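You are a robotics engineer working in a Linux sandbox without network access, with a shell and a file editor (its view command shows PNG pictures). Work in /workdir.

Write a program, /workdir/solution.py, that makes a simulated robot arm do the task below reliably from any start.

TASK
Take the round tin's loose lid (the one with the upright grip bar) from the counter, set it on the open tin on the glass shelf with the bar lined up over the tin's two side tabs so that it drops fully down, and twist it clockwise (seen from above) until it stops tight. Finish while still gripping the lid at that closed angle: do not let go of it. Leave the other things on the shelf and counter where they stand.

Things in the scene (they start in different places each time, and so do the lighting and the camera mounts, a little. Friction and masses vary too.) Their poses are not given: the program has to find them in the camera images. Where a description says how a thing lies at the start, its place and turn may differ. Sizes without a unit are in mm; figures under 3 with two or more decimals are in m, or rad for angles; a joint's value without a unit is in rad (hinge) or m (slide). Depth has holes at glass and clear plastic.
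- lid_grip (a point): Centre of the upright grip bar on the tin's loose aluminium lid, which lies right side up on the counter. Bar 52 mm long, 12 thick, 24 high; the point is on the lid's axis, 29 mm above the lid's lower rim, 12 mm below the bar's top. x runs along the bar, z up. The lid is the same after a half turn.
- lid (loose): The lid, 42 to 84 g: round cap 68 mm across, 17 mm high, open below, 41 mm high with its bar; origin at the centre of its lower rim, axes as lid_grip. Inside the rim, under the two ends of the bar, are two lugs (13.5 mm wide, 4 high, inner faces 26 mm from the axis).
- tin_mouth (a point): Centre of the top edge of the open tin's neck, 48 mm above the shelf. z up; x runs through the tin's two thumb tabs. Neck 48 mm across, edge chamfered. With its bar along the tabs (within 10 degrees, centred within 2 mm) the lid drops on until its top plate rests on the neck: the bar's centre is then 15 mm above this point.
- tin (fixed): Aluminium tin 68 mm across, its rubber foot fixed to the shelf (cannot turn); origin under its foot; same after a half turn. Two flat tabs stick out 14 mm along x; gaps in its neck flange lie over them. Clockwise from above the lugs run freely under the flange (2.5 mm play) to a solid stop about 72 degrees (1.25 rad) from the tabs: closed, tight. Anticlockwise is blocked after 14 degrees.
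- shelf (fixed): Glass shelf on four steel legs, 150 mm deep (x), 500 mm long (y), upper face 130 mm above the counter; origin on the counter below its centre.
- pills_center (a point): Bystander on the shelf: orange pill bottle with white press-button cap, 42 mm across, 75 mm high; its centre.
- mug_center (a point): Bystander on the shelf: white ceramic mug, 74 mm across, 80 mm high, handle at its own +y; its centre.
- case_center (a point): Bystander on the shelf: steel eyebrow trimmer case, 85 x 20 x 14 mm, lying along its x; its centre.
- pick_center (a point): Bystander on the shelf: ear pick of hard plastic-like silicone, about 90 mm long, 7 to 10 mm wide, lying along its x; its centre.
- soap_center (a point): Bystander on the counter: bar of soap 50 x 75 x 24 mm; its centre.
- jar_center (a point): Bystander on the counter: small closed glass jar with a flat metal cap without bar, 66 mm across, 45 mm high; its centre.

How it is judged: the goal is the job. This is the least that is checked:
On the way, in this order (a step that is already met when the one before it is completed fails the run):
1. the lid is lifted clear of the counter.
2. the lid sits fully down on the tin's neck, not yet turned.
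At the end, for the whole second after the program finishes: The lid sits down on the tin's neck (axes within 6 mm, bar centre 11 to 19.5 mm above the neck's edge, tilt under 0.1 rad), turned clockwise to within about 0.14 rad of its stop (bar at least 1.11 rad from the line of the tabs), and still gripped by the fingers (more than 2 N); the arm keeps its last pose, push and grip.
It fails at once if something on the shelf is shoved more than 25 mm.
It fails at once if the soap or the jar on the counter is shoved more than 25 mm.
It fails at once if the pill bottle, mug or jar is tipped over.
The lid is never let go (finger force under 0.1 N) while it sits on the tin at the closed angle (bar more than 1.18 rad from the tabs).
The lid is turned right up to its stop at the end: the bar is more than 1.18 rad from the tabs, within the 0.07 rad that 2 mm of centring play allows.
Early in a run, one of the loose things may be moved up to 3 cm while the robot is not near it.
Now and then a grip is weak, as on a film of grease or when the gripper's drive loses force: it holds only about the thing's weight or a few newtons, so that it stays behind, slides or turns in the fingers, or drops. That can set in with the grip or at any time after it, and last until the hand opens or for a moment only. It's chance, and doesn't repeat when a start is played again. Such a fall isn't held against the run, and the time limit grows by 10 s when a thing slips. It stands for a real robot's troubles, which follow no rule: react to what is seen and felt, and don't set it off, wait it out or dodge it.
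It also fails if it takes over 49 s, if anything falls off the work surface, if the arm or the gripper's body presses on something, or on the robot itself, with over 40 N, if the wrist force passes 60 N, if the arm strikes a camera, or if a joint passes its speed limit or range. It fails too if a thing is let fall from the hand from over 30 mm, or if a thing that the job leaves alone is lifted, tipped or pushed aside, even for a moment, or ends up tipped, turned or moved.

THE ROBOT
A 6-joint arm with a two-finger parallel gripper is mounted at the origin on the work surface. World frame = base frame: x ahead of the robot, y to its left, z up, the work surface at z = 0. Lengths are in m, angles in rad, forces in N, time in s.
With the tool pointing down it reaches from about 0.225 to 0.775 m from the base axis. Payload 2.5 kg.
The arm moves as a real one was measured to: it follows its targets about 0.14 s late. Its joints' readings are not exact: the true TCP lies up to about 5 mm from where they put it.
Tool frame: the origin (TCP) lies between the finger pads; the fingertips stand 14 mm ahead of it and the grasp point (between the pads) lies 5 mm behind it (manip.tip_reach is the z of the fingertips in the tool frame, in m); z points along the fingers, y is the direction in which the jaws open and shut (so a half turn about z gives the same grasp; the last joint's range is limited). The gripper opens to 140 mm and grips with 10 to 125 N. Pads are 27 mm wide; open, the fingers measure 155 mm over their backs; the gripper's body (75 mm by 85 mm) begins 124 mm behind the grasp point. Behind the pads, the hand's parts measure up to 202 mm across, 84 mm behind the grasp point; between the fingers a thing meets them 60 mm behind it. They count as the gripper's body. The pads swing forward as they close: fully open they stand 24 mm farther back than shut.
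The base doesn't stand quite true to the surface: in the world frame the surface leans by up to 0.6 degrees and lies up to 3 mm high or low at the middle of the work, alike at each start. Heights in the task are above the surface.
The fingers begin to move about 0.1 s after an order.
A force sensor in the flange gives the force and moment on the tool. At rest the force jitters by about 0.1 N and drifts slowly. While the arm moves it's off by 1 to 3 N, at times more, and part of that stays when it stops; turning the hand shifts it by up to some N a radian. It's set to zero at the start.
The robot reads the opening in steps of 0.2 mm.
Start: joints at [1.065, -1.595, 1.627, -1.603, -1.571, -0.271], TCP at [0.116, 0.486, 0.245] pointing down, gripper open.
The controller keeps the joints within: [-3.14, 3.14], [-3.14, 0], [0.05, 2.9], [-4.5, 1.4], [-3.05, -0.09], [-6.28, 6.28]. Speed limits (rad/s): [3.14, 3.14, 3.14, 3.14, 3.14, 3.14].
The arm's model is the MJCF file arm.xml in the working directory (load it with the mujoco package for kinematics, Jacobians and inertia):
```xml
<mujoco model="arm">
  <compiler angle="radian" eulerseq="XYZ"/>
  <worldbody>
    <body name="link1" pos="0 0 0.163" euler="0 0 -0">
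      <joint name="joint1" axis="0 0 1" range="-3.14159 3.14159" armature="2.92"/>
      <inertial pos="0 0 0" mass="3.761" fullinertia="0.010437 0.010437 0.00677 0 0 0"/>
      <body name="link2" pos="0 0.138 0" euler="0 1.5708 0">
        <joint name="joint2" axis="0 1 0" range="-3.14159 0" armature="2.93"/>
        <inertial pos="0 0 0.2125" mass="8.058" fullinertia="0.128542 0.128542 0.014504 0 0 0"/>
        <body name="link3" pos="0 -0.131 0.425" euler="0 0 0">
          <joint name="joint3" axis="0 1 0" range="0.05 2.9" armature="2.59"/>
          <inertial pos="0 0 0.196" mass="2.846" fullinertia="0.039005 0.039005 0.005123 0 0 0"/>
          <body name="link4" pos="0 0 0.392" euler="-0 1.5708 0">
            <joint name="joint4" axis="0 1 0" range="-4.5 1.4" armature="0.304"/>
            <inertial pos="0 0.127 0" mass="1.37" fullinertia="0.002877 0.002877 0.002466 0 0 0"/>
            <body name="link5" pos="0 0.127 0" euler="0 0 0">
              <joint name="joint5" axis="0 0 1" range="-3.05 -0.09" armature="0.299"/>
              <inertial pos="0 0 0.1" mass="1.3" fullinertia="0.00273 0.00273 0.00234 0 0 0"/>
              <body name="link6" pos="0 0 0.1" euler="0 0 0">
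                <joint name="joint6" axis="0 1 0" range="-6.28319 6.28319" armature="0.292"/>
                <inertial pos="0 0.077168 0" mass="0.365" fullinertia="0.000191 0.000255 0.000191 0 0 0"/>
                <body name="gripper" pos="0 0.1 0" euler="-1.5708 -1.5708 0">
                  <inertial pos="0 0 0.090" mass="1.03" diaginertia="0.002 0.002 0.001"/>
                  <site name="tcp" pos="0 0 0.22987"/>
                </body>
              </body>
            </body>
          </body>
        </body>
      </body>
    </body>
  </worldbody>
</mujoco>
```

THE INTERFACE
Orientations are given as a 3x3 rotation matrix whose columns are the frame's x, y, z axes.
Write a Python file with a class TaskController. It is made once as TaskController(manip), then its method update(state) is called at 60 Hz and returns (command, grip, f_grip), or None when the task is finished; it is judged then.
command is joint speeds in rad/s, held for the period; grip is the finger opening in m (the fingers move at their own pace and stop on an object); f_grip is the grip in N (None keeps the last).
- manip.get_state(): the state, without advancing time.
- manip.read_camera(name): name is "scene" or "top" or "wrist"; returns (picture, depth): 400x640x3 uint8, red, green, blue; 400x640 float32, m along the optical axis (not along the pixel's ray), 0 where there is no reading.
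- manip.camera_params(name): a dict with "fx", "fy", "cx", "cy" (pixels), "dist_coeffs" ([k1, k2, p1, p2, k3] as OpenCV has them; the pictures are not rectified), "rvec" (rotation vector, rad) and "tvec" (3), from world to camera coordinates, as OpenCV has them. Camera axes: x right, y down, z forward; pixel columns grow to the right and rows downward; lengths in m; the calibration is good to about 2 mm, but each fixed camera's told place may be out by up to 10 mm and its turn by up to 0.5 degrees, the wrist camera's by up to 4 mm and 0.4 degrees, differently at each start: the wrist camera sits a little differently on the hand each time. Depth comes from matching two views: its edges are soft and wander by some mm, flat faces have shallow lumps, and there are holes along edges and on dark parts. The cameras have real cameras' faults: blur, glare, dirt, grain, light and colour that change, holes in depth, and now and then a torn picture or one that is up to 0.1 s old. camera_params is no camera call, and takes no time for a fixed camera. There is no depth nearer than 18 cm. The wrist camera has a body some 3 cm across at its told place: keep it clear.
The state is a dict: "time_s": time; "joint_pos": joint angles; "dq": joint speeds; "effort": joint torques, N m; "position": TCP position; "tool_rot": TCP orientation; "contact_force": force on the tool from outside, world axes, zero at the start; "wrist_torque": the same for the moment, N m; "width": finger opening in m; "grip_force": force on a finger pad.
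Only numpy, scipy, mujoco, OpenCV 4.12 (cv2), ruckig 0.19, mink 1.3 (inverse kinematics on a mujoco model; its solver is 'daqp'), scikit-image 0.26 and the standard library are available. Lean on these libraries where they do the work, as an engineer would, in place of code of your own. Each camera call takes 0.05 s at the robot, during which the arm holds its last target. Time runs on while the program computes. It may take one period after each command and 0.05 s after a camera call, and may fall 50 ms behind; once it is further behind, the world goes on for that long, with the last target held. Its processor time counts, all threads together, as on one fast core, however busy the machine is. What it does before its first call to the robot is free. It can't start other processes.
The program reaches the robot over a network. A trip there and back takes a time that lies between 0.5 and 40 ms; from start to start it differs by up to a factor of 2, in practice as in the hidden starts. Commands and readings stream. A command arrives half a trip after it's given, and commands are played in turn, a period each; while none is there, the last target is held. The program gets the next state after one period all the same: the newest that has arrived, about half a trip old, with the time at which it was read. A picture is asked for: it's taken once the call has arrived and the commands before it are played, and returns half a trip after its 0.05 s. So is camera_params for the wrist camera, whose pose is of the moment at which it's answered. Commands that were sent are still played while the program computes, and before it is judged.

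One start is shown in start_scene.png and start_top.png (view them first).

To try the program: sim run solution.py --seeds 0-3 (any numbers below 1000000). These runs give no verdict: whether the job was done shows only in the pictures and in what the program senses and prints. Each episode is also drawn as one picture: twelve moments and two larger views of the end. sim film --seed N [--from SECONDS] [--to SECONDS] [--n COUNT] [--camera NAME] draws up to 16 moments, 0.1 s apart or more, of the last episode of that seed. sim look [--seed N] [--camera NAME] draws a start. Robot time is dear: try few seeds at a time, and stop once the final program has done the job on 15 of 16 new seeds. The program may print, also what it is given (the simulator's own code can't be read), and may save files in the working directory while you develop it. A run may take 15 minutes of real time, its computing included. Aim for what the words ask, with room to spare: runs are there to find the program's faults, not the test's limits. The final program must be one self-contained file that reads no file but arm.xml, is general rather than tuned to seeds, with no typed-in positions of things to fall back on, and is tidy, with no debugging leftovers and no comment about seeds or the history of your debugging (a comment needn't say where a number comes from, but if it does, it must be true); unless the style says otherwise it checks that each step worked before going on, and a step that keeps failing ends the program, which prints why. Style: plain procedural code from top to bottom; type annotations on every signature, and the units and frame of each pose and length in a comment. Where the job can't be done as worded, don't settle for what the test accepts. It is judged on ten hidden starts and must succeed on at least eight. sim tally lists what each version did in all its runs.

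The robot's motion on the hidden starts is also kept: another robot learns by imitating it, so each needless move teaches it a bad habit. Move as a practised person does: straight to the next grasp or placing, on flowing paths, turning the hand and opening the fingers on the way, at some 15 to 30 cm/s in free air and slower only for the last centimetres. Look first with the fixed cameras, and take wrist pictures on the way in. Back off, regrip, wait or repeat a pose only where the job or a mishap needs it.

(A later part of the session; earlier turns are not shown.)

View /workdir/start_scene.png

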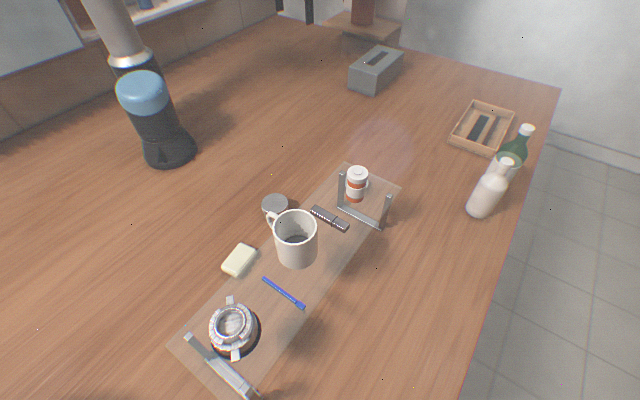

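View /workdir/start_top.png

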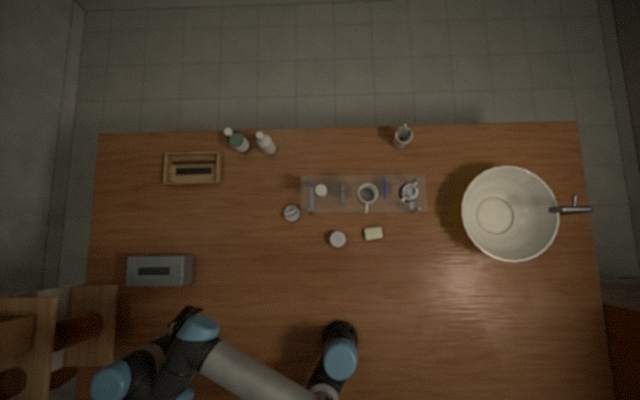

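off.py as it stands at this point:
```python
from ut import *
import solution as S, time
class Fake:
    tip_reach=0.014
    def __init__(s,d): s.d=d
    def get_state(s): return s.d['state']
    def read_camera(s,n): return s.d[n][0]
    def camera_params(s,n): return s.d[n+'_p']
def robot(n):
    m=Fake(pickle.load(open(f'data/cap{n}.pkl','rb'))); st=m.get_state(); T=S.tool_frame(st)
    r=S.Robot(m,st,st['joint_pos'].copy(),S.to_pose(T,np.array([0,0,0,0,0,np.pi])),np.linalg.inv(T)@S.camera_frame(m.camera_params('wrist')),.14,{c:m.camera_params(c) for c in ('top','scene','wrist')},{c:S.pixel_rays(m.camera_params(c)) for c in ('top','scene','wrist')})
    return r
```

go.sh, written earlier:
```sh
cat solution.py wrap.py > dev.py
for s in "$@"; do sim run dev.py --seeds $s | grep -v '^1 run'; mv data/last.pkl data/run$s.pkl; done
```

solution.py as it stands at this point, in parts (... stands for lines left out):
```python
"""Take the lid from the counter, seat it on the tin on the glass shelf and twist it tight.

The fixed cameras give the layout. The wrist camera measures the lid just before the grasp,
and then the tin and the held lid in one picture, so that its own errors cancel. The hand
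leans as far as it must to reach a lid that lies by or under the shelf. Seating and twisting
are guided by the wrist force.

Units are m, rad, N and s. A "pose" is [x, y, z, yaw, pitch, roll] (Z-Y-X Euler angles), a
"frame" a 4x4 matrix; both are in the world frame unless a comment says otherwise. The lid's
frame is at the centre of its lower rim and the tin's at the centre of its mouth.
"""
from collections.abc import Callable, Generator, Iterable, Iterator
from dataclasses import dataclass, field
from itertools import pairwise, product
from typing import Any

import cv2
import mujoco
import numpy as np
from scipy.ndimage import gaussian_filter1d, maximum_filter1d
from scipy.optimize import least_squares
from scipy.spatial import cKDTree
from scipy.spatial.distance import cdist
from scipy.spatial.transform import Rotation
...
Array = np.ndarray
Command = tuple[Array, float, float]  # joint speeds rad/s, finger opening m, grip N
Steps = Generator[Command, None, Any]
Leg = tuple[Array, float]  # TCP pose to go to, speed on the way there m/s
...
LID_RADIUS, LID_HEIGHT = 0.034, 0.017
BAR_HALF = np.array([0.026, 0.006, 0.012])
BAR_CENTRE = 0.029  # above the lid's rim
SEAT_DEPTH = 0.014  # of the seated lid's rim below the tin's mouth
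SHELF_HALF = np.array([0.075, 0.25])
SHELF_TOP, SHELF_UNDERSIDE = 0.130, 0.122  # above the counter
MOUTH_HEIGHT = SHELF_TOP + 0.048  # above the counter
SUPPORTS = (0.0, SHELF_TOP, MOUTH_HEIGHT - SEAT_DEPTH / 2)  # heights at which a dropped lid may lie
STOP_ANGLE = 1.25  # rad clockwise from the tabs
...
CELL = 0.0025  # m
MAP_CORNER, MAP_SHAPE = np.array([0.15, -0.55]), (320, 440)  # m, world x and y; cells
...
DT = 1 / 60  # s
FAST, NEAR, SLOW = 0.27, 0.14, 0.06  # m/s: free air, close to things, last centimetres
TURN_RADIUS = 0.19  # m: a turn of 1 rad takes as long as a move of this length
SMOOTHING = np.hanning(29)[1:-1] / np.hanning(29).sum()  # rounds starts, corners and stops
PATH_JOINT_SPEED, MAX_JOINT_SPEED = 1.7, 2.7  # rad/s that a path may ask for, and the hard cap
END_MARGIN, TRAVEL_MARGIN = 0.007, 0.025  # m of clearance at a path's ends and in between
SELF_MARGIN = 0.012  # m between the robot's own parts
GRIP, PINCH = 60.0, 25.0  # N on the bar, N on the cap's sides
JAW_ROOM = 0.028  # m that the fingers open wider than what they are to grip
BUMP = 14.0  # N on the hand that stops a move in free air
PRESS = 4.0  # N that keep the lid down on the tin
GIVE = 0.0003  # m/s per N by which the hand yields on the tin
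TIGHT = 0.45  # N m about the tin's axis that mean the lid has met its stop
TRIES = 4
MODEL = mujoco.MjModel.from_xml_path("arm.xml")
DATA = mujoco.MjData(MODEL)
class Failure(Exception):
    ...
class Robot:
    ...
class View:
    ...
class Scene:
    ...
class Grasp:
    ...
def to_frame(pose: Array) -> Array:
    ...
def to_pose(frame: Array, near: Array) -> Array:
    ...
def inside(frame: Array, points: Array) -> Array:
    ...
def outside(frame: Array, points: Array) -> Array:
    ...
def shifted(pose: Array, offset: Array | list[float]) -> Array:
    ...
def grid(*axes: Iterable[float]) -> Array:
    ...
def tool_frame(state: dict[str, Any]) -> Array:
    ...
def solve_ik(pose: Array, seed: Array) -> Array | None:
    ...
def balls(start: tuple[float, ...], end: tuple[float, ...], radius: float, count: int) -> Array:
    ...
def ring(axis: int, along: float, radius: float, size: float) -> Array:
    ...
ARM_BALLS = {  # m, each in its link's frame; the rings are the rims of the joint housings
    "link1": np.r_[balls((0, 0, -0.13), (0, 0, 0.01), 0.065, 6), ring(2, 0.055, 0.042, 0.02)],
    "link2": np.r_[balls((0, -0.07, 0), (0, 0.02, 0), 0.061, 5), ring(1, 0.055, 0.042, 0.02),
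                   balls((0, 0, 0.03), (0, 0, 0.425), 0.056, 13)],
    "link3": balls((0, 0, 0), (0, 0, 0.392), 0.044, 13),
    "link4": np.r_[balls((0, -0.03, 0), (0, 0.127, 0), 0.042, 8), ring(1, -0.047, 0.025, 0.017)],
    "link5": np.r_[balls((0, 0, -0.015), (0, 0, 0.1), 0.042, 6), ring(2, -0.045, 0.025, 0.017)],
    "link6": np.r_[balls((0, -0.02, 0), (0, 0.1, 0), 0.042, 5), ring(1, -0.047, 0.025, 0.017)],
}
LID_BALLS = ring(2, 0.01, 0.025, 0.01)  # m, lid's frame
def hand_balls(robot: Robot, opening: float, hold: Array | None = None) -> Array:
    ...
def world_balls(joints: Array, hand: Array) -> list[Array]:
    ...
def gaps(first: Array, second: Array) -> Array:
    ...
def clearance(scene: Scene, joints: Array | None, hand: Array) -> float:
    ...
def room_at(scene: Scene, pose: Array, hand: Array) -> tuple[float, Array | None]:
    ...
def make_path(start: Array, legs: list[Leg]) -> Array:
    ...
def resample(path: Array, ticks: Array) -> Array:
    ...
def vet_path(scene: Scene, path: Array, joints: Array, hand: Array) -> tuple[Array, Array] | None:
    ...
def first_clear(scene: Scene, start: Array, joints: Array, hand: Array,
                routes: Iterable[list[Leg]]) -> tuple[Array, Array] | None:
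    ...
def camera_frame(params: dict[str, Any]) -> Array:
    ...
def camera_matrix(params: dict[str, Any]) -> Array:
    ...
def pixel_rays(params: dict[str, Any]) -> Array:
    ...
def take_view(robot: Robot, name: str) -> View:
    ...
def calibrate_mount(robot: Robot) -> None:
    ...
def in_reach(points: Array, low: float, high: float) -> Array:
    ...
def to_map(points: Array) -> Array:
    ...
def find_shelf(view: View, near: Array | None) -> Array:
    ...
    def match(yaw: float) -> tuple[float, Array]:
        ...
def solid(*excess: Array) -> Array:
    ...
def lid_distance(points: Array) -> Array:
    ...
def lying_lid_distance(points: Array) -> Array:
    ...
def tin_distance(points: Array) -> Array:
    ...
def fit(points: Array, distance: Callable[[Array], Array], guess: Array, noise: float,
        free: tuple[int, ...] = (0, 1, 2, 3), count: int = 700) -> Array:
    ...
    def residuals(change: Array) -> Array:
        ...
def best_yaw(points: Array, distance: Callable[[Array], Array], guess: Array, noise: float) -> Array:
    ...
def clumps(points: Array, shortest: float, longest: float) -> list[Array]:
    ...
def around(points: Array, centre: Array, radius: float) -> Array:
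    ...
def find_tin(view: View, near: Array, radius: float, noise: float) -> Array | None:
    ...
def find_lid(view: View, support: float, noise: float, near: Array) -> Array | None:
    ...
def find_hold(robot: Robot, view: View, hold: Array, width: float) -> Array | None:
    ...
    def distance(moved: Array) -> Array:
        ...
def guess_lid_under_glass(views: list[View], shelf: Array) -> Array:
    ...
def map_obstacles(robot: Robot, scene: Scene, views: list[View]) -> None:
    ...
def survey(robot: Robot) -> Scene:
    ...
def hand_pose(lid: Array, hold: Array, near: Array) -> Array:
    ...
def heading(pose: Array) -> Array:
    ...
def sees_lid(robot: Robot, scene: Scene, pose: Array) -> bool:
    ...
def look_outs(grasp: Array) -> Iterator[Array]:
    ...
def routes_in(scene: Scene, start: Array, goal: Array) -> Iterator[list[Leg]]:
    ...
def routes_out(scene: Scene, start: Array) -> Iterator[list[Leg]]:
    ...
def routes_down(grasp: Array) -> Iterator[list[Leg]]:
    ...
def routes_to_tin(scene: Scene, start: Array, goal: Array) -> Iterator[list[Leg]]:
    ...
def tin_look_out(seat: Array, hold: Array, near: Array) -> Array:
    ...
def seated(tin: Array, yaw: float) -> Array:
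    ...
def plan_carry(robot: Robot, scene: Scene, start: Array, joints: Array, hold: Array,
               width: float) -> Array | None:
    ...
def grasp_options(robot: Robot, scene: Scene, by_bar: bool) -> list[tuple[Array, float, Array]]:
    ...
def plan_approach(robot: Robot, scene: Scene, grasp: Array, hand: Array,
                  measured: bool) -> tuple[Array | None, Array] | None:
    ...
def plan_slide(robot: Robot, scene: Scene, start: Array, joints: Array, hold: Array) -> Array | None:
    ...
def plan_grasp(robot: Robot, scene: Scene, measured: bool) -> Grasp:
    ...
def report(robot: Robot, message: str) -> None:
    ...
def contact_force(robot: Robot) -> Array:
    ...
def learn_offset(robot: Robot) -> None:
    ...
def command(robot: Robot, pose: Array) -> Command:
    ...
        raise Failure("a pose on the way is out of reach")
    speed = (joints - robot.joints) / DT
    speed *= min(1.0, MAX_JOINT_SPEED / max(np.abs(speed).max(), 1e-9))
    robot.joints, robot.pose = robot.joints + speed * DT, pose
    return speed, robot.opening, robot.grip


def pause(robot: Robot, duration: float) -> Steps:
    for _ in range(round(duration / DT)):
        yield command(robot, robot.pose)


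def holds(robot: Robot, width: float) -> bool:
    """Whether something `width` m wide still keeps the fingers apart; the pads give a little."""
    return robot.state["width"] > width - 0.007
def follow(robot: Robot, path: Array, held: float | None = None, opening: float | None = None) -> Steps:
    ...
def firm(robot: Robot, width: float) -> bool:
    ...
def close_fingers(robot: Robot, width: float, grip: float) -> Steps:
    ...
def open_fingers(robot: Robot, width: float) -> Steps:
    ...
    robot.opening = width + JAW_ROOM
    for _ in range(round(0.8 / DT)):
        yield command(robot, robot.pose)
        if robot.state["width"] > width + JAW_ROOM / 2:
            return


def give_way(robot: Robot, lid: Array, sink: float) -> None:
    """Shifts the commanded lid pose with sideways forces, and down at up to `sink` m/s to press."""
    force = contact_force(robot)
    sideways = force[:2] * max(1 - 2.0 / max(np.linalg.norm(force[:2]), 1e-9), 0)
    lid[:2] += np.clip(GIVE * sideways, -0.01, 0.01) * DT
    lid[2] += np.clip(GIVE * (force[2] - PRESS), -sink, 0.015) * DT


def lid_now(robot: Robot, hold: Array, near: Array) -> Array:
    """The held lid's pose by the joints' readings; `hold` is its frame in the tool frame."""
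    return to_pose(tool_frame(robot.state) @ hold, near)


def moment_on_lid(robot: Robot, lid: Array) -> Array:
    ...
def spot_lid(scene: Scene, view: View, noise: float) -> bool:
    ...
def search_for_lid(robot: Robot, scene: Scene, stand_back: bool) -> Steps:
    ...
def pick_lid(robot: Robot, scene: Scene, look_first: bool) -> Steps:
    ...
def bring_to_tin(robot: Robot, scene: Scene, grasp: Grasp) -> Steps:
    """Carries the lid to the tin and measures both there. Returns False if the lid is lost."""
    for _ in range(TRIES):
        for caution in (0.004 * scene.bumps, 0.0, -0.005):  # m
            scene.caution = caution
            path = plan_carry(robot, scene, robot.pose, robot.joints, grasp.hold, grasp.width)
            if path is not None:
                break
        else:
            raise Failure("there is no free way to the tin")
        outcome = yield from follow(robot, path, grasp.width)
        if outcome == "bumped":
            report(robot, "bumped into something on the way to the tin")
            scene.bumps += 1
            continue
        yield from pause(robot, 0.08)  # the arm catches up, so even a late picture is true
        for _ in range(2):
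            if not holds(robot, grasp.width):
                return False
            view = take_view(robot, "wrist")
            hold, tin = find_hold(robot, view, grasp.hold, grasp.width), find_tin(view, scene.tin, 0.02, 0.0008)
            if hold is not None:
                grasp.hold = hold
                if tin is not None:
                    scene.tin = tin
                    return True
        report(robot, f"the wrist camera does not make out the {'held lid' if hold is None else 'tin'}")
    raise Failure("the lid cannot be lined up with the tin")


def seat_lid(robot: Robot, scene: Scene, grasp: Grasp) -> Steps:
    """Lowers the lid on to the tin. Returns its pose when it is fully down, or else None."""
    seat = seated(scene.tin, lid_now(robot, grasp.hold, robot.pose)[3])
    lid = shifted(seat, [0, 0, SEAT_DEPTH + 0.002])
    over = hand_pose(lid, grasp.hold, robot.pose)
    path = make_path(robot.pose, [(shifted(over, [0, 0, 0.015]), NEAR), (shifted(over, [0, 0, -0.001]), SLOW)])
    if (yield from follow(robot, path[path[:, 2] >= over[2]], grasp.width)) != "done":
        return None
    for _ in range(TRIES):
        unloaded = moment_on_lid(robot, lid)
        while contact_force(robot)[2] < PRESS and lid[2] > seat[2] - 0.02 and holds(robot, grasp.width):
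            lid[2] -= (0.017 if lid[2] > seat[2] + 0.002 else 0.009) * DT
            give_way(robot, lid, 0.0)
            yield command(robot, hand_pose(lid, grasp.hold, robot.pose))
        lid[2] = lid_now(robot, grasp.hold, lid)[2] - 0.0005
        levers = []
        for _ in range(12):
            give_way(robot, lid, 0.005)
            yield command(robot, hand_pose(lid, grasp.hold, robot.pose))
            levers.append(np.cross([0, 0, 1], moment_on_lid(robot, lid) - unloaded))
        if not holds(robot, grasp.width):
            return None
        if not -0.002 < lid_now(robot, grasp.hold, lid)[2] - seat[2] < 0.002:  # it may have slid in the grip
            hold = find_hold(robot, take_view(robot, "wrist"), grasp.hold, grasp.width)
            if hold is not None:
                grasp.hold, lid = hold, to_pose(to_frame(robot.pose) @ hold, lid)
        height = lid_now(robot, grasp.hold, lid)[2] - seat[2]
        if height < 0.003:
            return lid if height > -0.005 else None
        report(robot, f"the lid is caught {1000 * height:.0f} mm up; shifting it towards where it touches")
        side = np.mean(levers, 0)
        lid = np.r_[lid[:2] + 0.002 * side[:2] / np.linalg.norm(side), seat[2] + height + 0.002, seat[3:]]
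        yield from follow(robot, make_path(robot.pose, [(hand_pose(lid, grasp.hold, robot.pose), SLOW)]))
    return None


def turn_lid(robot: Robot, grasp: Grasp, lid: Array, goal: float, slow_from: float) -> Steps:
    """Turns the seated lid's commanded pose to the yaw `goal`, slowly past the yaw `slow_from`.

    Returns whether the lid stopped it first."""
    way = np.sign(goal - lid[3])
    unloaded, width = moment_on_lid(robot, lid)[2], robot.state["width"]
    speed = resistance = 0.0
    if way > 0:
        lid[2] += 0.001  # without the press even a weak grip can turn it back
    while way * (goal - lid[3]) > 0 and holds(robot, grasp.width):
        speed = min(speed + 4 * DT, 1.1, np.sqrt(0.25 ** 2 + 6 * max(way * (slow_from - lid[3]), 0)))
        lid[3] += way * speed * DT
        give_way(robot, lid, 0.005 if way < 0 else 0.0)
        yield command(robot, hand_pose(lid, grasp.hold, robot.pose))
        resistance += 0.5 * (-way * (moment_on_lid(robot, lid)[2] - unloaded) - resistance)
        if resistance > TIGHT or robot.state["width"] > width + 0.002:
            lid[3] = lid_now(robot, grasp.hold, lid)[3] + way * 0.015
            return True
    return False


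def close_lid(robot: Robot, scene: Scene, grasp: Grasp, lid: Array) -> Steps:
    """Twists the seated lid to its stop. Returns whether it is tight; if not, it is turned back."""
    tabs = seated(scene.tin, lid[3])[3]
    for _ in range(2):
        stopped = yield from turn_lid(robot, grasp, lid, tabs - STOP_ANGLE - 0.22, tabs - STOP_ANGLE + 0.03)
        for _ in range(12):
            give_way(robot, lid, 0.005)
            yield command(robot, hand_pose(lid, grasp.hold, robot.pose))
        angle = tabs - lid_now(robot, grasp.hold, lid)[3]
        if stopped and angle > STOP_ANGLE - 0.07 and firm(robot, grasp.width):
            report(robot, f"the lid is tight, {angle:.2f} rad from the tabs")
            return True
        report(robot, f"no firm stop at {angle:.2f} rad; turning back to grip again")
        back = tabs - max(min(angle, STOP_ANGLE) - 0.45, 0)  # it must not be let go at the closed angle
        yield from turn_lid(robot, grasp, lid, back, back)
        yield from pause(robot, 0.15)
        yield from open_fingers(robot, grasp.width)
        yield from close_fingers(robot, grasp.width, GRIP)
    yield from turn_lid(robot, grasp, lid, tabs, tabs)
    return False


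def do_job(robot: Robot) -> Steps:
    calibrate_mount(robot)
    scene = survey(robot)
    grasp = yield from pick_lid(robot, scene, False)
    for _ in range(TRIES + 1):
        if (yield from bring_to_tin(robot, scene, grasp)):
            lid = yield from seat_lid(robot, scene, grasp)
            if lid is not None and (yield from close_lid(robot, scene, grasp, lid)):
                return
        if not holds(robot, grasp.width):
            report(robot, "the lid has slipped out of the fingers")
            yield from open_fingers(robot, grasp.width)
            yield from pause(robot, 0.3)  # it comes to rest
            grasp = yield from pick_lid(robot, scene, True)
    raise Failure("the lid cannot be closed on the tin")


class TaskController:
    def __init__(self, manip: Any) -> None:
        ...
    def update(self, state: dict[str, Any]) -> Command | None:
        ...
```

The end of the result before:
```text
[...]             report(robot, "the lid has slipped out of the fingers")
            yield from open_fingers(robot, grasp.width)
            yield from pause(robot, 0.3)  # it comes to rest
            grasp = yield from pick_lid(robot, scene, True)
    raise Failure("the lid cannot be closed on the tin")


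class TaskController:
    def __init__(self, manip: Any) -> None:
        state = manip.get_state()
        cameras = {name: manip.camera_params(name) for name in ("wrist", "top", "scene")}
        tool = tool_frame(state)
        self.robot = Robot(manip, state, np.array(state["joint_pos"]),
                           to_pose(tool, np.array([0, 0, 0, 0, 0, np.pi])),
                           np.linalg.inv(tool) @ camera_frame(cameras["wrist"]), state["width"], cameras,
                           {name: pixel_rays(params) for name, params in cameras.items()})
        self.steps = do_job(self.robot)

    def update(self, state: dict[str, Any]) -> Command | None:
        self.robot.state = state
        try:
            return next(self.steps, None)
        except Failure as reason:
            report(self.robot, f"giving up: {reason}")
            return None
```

```bash
cd /workdir; python - <<'E'
s=open('solution.py').read()
def rep(a,b):
    global s
    assert s.count(a)==1,(s.count(a),a); s=s.replace(a,b)
def block(a,b,new):
    global s
    i=s.index(a); j=s.index(b,i); s=s[:i]+new+s[j:]
block("def turn_lid(","def do_job(",'''def turn_lid(robot: Robot, grasp: Grasp, lid: Array, goal: float, slow_from: float) -> Steps:
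    """Turns the seated lid's commanded pose to the yaw `goal`, slowly past the yaw `slow_from`.

    Closing ends early if the grip weakens. Returns whether the lid came up against something."""
    way = np.sign(goal - lid[3])
    closing = way < 0
    unloaded = moment_on_lid(robot, lid)[2]
    speed = resistance = 0.0  # rad/s, N m
    if not closing:
        lid[2] += 0.001  # without the press even a weak grip can turn it back
    while way * (goal - lid[3]) > 0 and (firm if closing else holds)(robot, grasp.width):
        speed = min(speed + 4 * DT, 1.1, np.sqrt(0.25 ** 2 + 6 * max(way * (slow_from - lid[3]), 0)))
        lid[3] += way * speed * DT
        yield give_way(robot, grasp, lid, closing)
        resistance += 0.5 * (-way * (moment_on_lid(robot, lid)[2] - unloaded) - resistance)
        if resistance > TIGHT:
            lid[3] = lid_now(robot, grasp.hold, lid)[3] + way * 0.015  # stays wound up a little
            return True
    return False


def close_lid(robot: Robot, scene: Scene, grasp: Grasp, lid: Array) -> Steps:
    """Twists the lid from its seated pose to its stop. Returns whether it is tight; if not, it is turned back."""
    tabs = seated(scene.tin, lid[3])[3]  # rad, world yaw
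    safe = tabs - 0.8  # rad, world yaw at which the lid may be let go: well short of closed
    for _ in range(TRIES):
        stopped = yield from turn_lid(robot, grasp, lid, tabs - STOP_ANGLE - 0.2, tabs - STOP_ANGLE + 0.03)
        for _ in range(12):
            yield give_way(robot, grasp, lid, True)
        angle = tabs - lid_now(robot, grasp.hold, lid)[3]
        if not holds(robot, grasp.width):
            return False
        if not firm(robot, grasp.width):
            report(robot, f"the grip has weakened {angle:.2f} rad from the tabs; gripping again")
            if lid[3] < safe:
                yield from turn_lid(robot, grasp, lid, safe, safe)
                yield from pause(robot, 0.15)
            if lid[3] > safe - 0.1:
                yield from open_fingers(robot, grasp.width)
                yield from close_fingers(robot, grasp.width, GRIP)
        elif stopped and angle > STOP_ANGLE - 0.07:
            report(robot, f"the lid is tight, {angle:.2f} rad from the tabs")
            return True
        elif stopped or angle > STOP_ANGLE + 0.15:
            report(robot, f"the lid {'jams' if stopped else 'meets no stop'} at {angle:.2f} rad; seating it anew")
            break
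    yield from turn_lid(robot, grasp, lid, tabs, tabs)
    return False


''')
block("def give_way(","def lid_now(",'''def give_way(robot: Robot, grasp: Grasp, lid: Array, press: bool) -> Command:
    """Lets the commanded lid pose yield to the forces on it, and returns the command for that pose.

    With `press` it also sinks until it bears on the tin."""
    force = contact_force(robot)
    sideways = force[:2] * max(1 - 2.0 / max(np.linalg.norm(force[:2]), 1e-9), 0)
    lid[:2] += np.clip(GIVE * sideways, -0.01, 0.01) * DT
    lid[2] += np.clip(GIVE * (force[2] - PRESS), -0.005 if press else 0.0, 0.015) * DT
    return command(robot, hand_pose(lid, grasp.hold, robot.pose))


''')
rep('''            give_way(robot, lid, 0.0)
            yield command(robot, hand_pose(lid, grasp.hold, robot.pose))
''','''            yield give_way(robot, grasp, lid, False)
''')
rep('''            give_way(robot, lid, 0.005)
            yield command(robot, hand_pose(lid, grasp.hold, robot.pose))
''','''            yield give_way(robot, grasp, lid, True)
''')
rep("        levers = []\n","        levers = []  # from the lid's axis towards the point of contact, world axes\n")
rep('''            hold, tin = find_hold(robot, view, grasp.hold, grasp.width), find_tin(view, scene.tin, 0.02, 0.0008)
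''','''            hold = find_hold(robot, view, grasp.hold, grasp.width)
            tin = find_tin(view, scene.tin, 0.02, 0.0008)
''')
rep('''def do_job(robot: Robot) -> Steps:
''','''def do_job(robot: Robot) -> Steps:
    """The whole task, one command per period."""
''')
rep('''def pause(robot: Robot, duration: float) -> Steps:
''','''def pause(robot: Robot, duration: float) -> Steps:
    """Holds the commanded pose for `duration` s."""
''')
rep('''Units are m, rad, N and s. A "pose" is [x, y, z, yaw, pitch, roll] (Z-Y-X Euler angles), a
"frame" a 4x4 matrix; both are in the world frame unless a comment says otherwise. The lid's
frame is at the centre of its lower rim and the tin's at the centre of its mouth.''','''Units are m, rad, N and s. A "pose" is [x, y, z, yaw, pitch, roll] (Z-Y-X Euler angles), a
"frame" a 4x4 matrix; both, like points and offsets, are in the world frame unless a comment
says otherwise. The lid's frame is at the centre of its lower rim and the tin's at the centre
of its mouth. A TCP pose has roll pi when it points down, and its pitch is the hand's lean.''')
rep('''leans as far as it must to reach a lid that lies by or under the shelf. Seating and twisting
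are guided by the wrist force.''','''leans as far as it must to reach a lid by the shelf, and a lid well under the shelf is slid
out first. Seating and twisting are guided by the wrist force.''')
open('solution.py','w').write(s)
E
bash go.sh 4; echo "drop 0.2 0.63" > data/inject; bash go.sh 8;  echo "drop 0.2 0.7085" > data/inject; bash go.sh 8; rm data/inject
```

```text
seed 4: ran (6.83 s, 2.02 s of it while the program computed)
  peaks (forces smoothed over 0.04 s; joint_speed as a share of its limit): {'wrist_N': 1.29, 'joint_speed': 0.55}
  printed:
       [0.24] survey lid [530.8, -24.8, 0.0, -3.0, 0.0, 0.0] tin [549.5, -60.7, 177.7, 118.1, 0.0, 0.0] d=65 (282 ms)
       [0.24] plan_grasp [537.6, -26.6, 20.9, -15.0, -57.0, 180.0] w=0.068 look=True (208 ms)
       [3.97] find_lid [551.6, -38.4, -3.2, 158.1, 0.0, 0.0] (31 ms)
      4.0 s: giving up: there is no free way to grasp the lid
seed 4 drawn, picture: /workdir/pics/film_29_4.png
seed 8: ran (16.57 s, 2.65 s of it while the program computed)
  peaks (forces smoothed over 0.04 s; joint_speed as a share of its limit): {'wrist_N': 5.95, 'joint_speed': 0.38}
  printed:
       [0.24] survey lid [347.0, -250.8, 1.2, 10.2, 0.0, 0.0] tin [716.8, -2.8, 177.6, 158.6, 0.0, 0.0] d=-294 (260 ms)
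       [0.24] plan_grasp [347.0, -250.8, 36.2, 10.2, 0.0, 180.0] w=0.012 look=True (68 ms)
       [4.17] find_lid [357.0, -241.3, -1.4, 12.1, 0.0, 0.0] (36 ms)
       [4.17] plan_grasp [357.0, -241.3, 33.6, 12.1, 0.0, 180.0] w=0.012 look=False (56 ms)
       [8.52] find_hold None (92 ms)
       [8.52] find_tin [710.2, 2.7, 172.2, 160.9, 0.0, 0.0] (64 ms)
      8.5 s: the lid has slipped out of the fingers
      9.2 s: the lid is not in the wrist camera's view; searching
       [9.32] plan_grasp [395.8, 108.4, 36.2, -28.0, 0.0, 180.0] w=0.012 look=True (92 ms)
     11.3 s: the lid is not in the wrist camera's view; searching
     13.2 s: giving up: there is no free way to grasp the lid
seed 8 drawn, picture: /workdir/pics/film_30_8.png
seed 8: ran (13.35 s, 0.46 s of it while the program computed)
  peaks (forces smoothed over 0.04 s; joint_speed as a share of its limit): {'wrist_N': 12.46, 'joint_speed': 0.38}
  printed:
       [0.24] survey lid [347.0, -250.8, 1.2, 10.2, 0.0, 0.0] tin [716.8, -2.8, 177.6, 158.6, 0.0, 0.0] d=-294 (354 ms)
       [0.24] plan_grasp [347.0, -250.8, 36.2, 10.2, 0.0, 180.0] w=0.012 look=True (64 ms)
       [4.26] find_lid [357.5, -241.4, -1.4, 13.5, 0.0, 0.0] (31 ms)
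       [4.26] plan_grasp [357.5, -241.4, 33.6, 13.5, 0.0, 180.0] w=0.012 look=False (52 ms)
       [8.59] find_hold rel [0.7, -0.3, 0.5, 0.0, 0.6, 0.0] (16 ms)
       [8.59] find_tin [710.1, 2.5, 172.1, 160.2, 0.0, 0.0] (38 ms)
       [10.22] find_hold rel [-0.2, -0.7, -11.7, 0.0, 0.8, 0.0] (24 ms)
     12.0 s: the lid is tight, 1.27 rad from the tabs
seed 8 drawn, picture: /workdir/pics/film_31_8.png
```

View /workdir/pics/film_30_8.png

```bash
cd /workdir; cat > t8.py <<'E'
from off import *
np.set_printoptions(precision=3,suppress=True,linewidth=200)
r=robot(4); sc=S.survey(r); T=pickle.load(open('data/run4.pkl','rb'))['ticks']; r.pose=T[-1][1]; r.joints=T[-1][0]['joint_pos']; print(r.pose)
sc.lid=np.array([.5516,-.0384,-.0032,2.76,0,0]); sc.level=-.0032; print(S.inside(sc.shelf,sc.lid[:3]))
for room in (.028,.018):
  hand=S.hand_balls(r,.068+room); print(room)
  for yaw in range(-45,20,8):
    row=[]
    for lean in np.radians([-57,-62,-66,-70,-74]):
        y=np.radians(yaw); p=np.r_[sc.lid[:2]+.007*np.array([np.cos(y),np.sin(y)]),sc.lid[2]+.002+.014*np.cos(lean)+.0135*abs(np.sin(lean)),y,lean,np.pi]
        row.append(S.room_at(sc,p,hand)[0]*1e3)
    print(yaw,np.round(row))
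for sc.caution in (0,-.004):
  for pose,w,j in S.grasp_options(r,sc,False):
    hold=np.linalg.inv(S.to_frame(pose))@S.to_frame(sc.lid); hand=S.hand_balls(r,w+.028)
    print(np.degrees(pose[3:5]),bool(S.plan_approach(r,sc,pose,hand,True)),bool(S.plan_approach(r,sc,pose,hand,False)),S.plan_slide(r,sc,pose,j,hold) is not None)
E
OPENBLAS_NUM_THREADS=1 python t8.py
```

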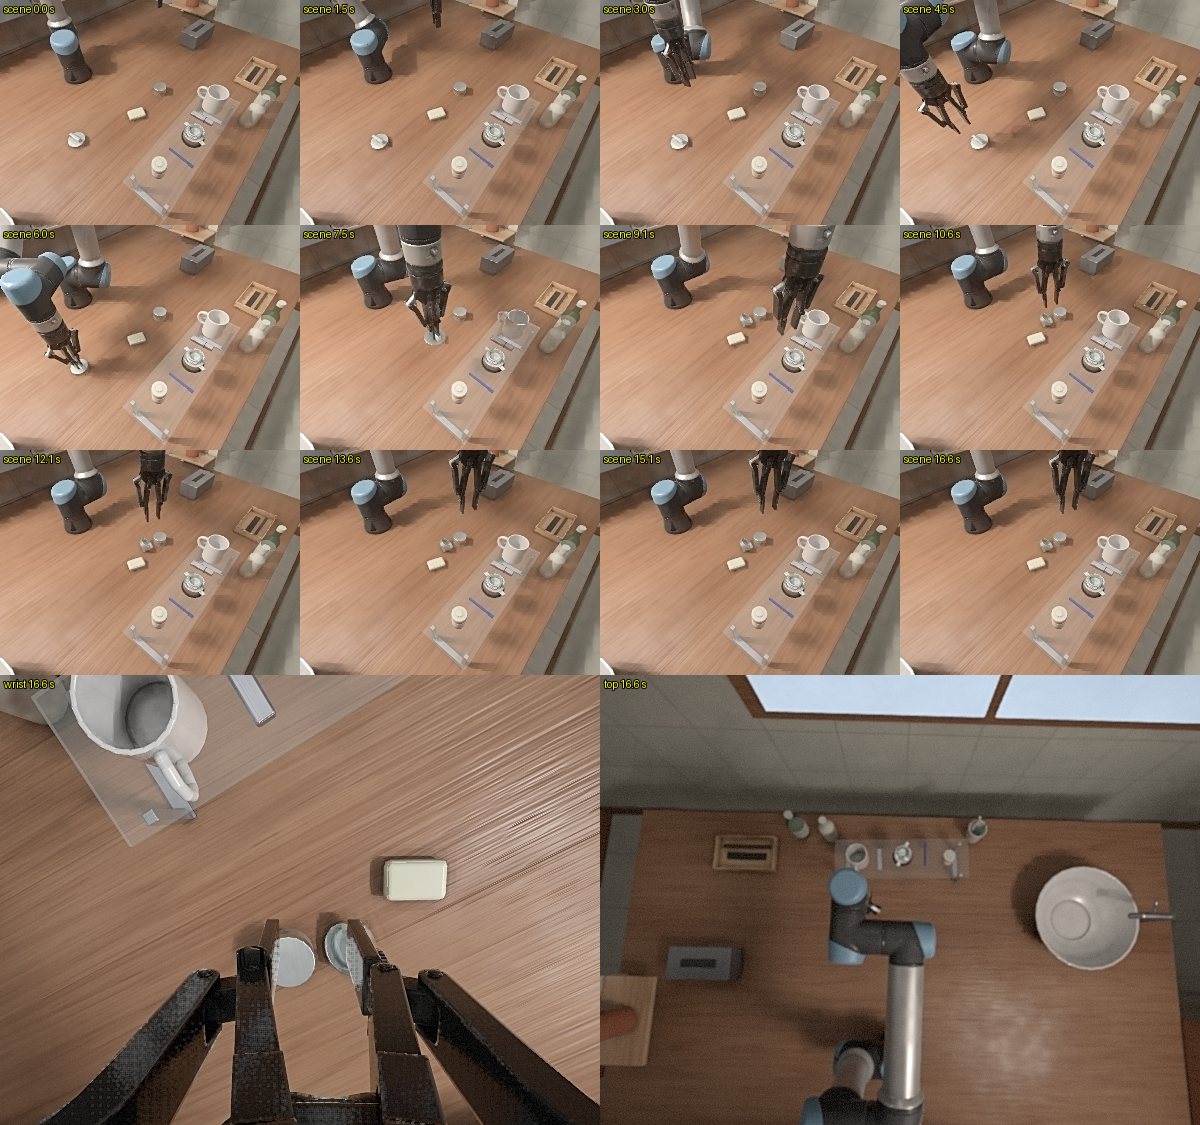

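```text
[ 0.471  0.016  0.046 -0.562 -0.995  3.142]
[ 0.011 -0.14  -0.003]
0.028
-45 [  -29.   -16. -1000. -1000. -1000.]
-37 [  -20.    -8. -1000. -1000. -1000.]
-29 [  -16.    -5. -1000. -1000. -1000.]
-21 [  -13.    -0. -1000. -1000. -1000.]
-13 [   -7. -1000. -1000. -1000. -1000.]
-5 [   -2. -1000. -1000. -1000. -1000.]
3 [   -5.    -8. -1000. -1000. -1000.]
11 [  -13.   -13. -1000. -1000. -1000.]
19 [  -16.   -12.   -10. -1000. -1000.]
0.018
-45 [  -29.   -16. -1000. -1000. -1000.]
-37 [  -20.    -8. -1000. -1000. -1000.]
-29 [  -16.    -5. -1000. -1000. -1000.]
-21 [  -13.    -0. -1000. -1000. -1000.]
-13 [   -7. -1000. -1000. -1000. -1000.]
-5 [   -2. -1000. -1000. -1000. -1000.]
3 [   -4.    -5. -1000. -1000. -1000.]
11 [  -13.   -13. -1000. -1000. -1000.]
19 [  -16.   -11.   -11. -1000. -1000.]
[21. 62.] False False False
[-159.  -67.] False False False
[-159.  -62.] False False False
[-147.  -67.] False False False
[21. 62.] False False False
[-159.  -62.] False False False
[ 9. 57.] False False False
[-159.  -67.] False False False
[21. 57.] False False False
[-147.  -67.] False False False
[ 9. 62.] False False False
[-171.  -57.] False False False
[-159.  -57.] False False False
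[-135.  -67.] False False False
[-171.  -62.] False False False
[-171.  -67.] False False False
```

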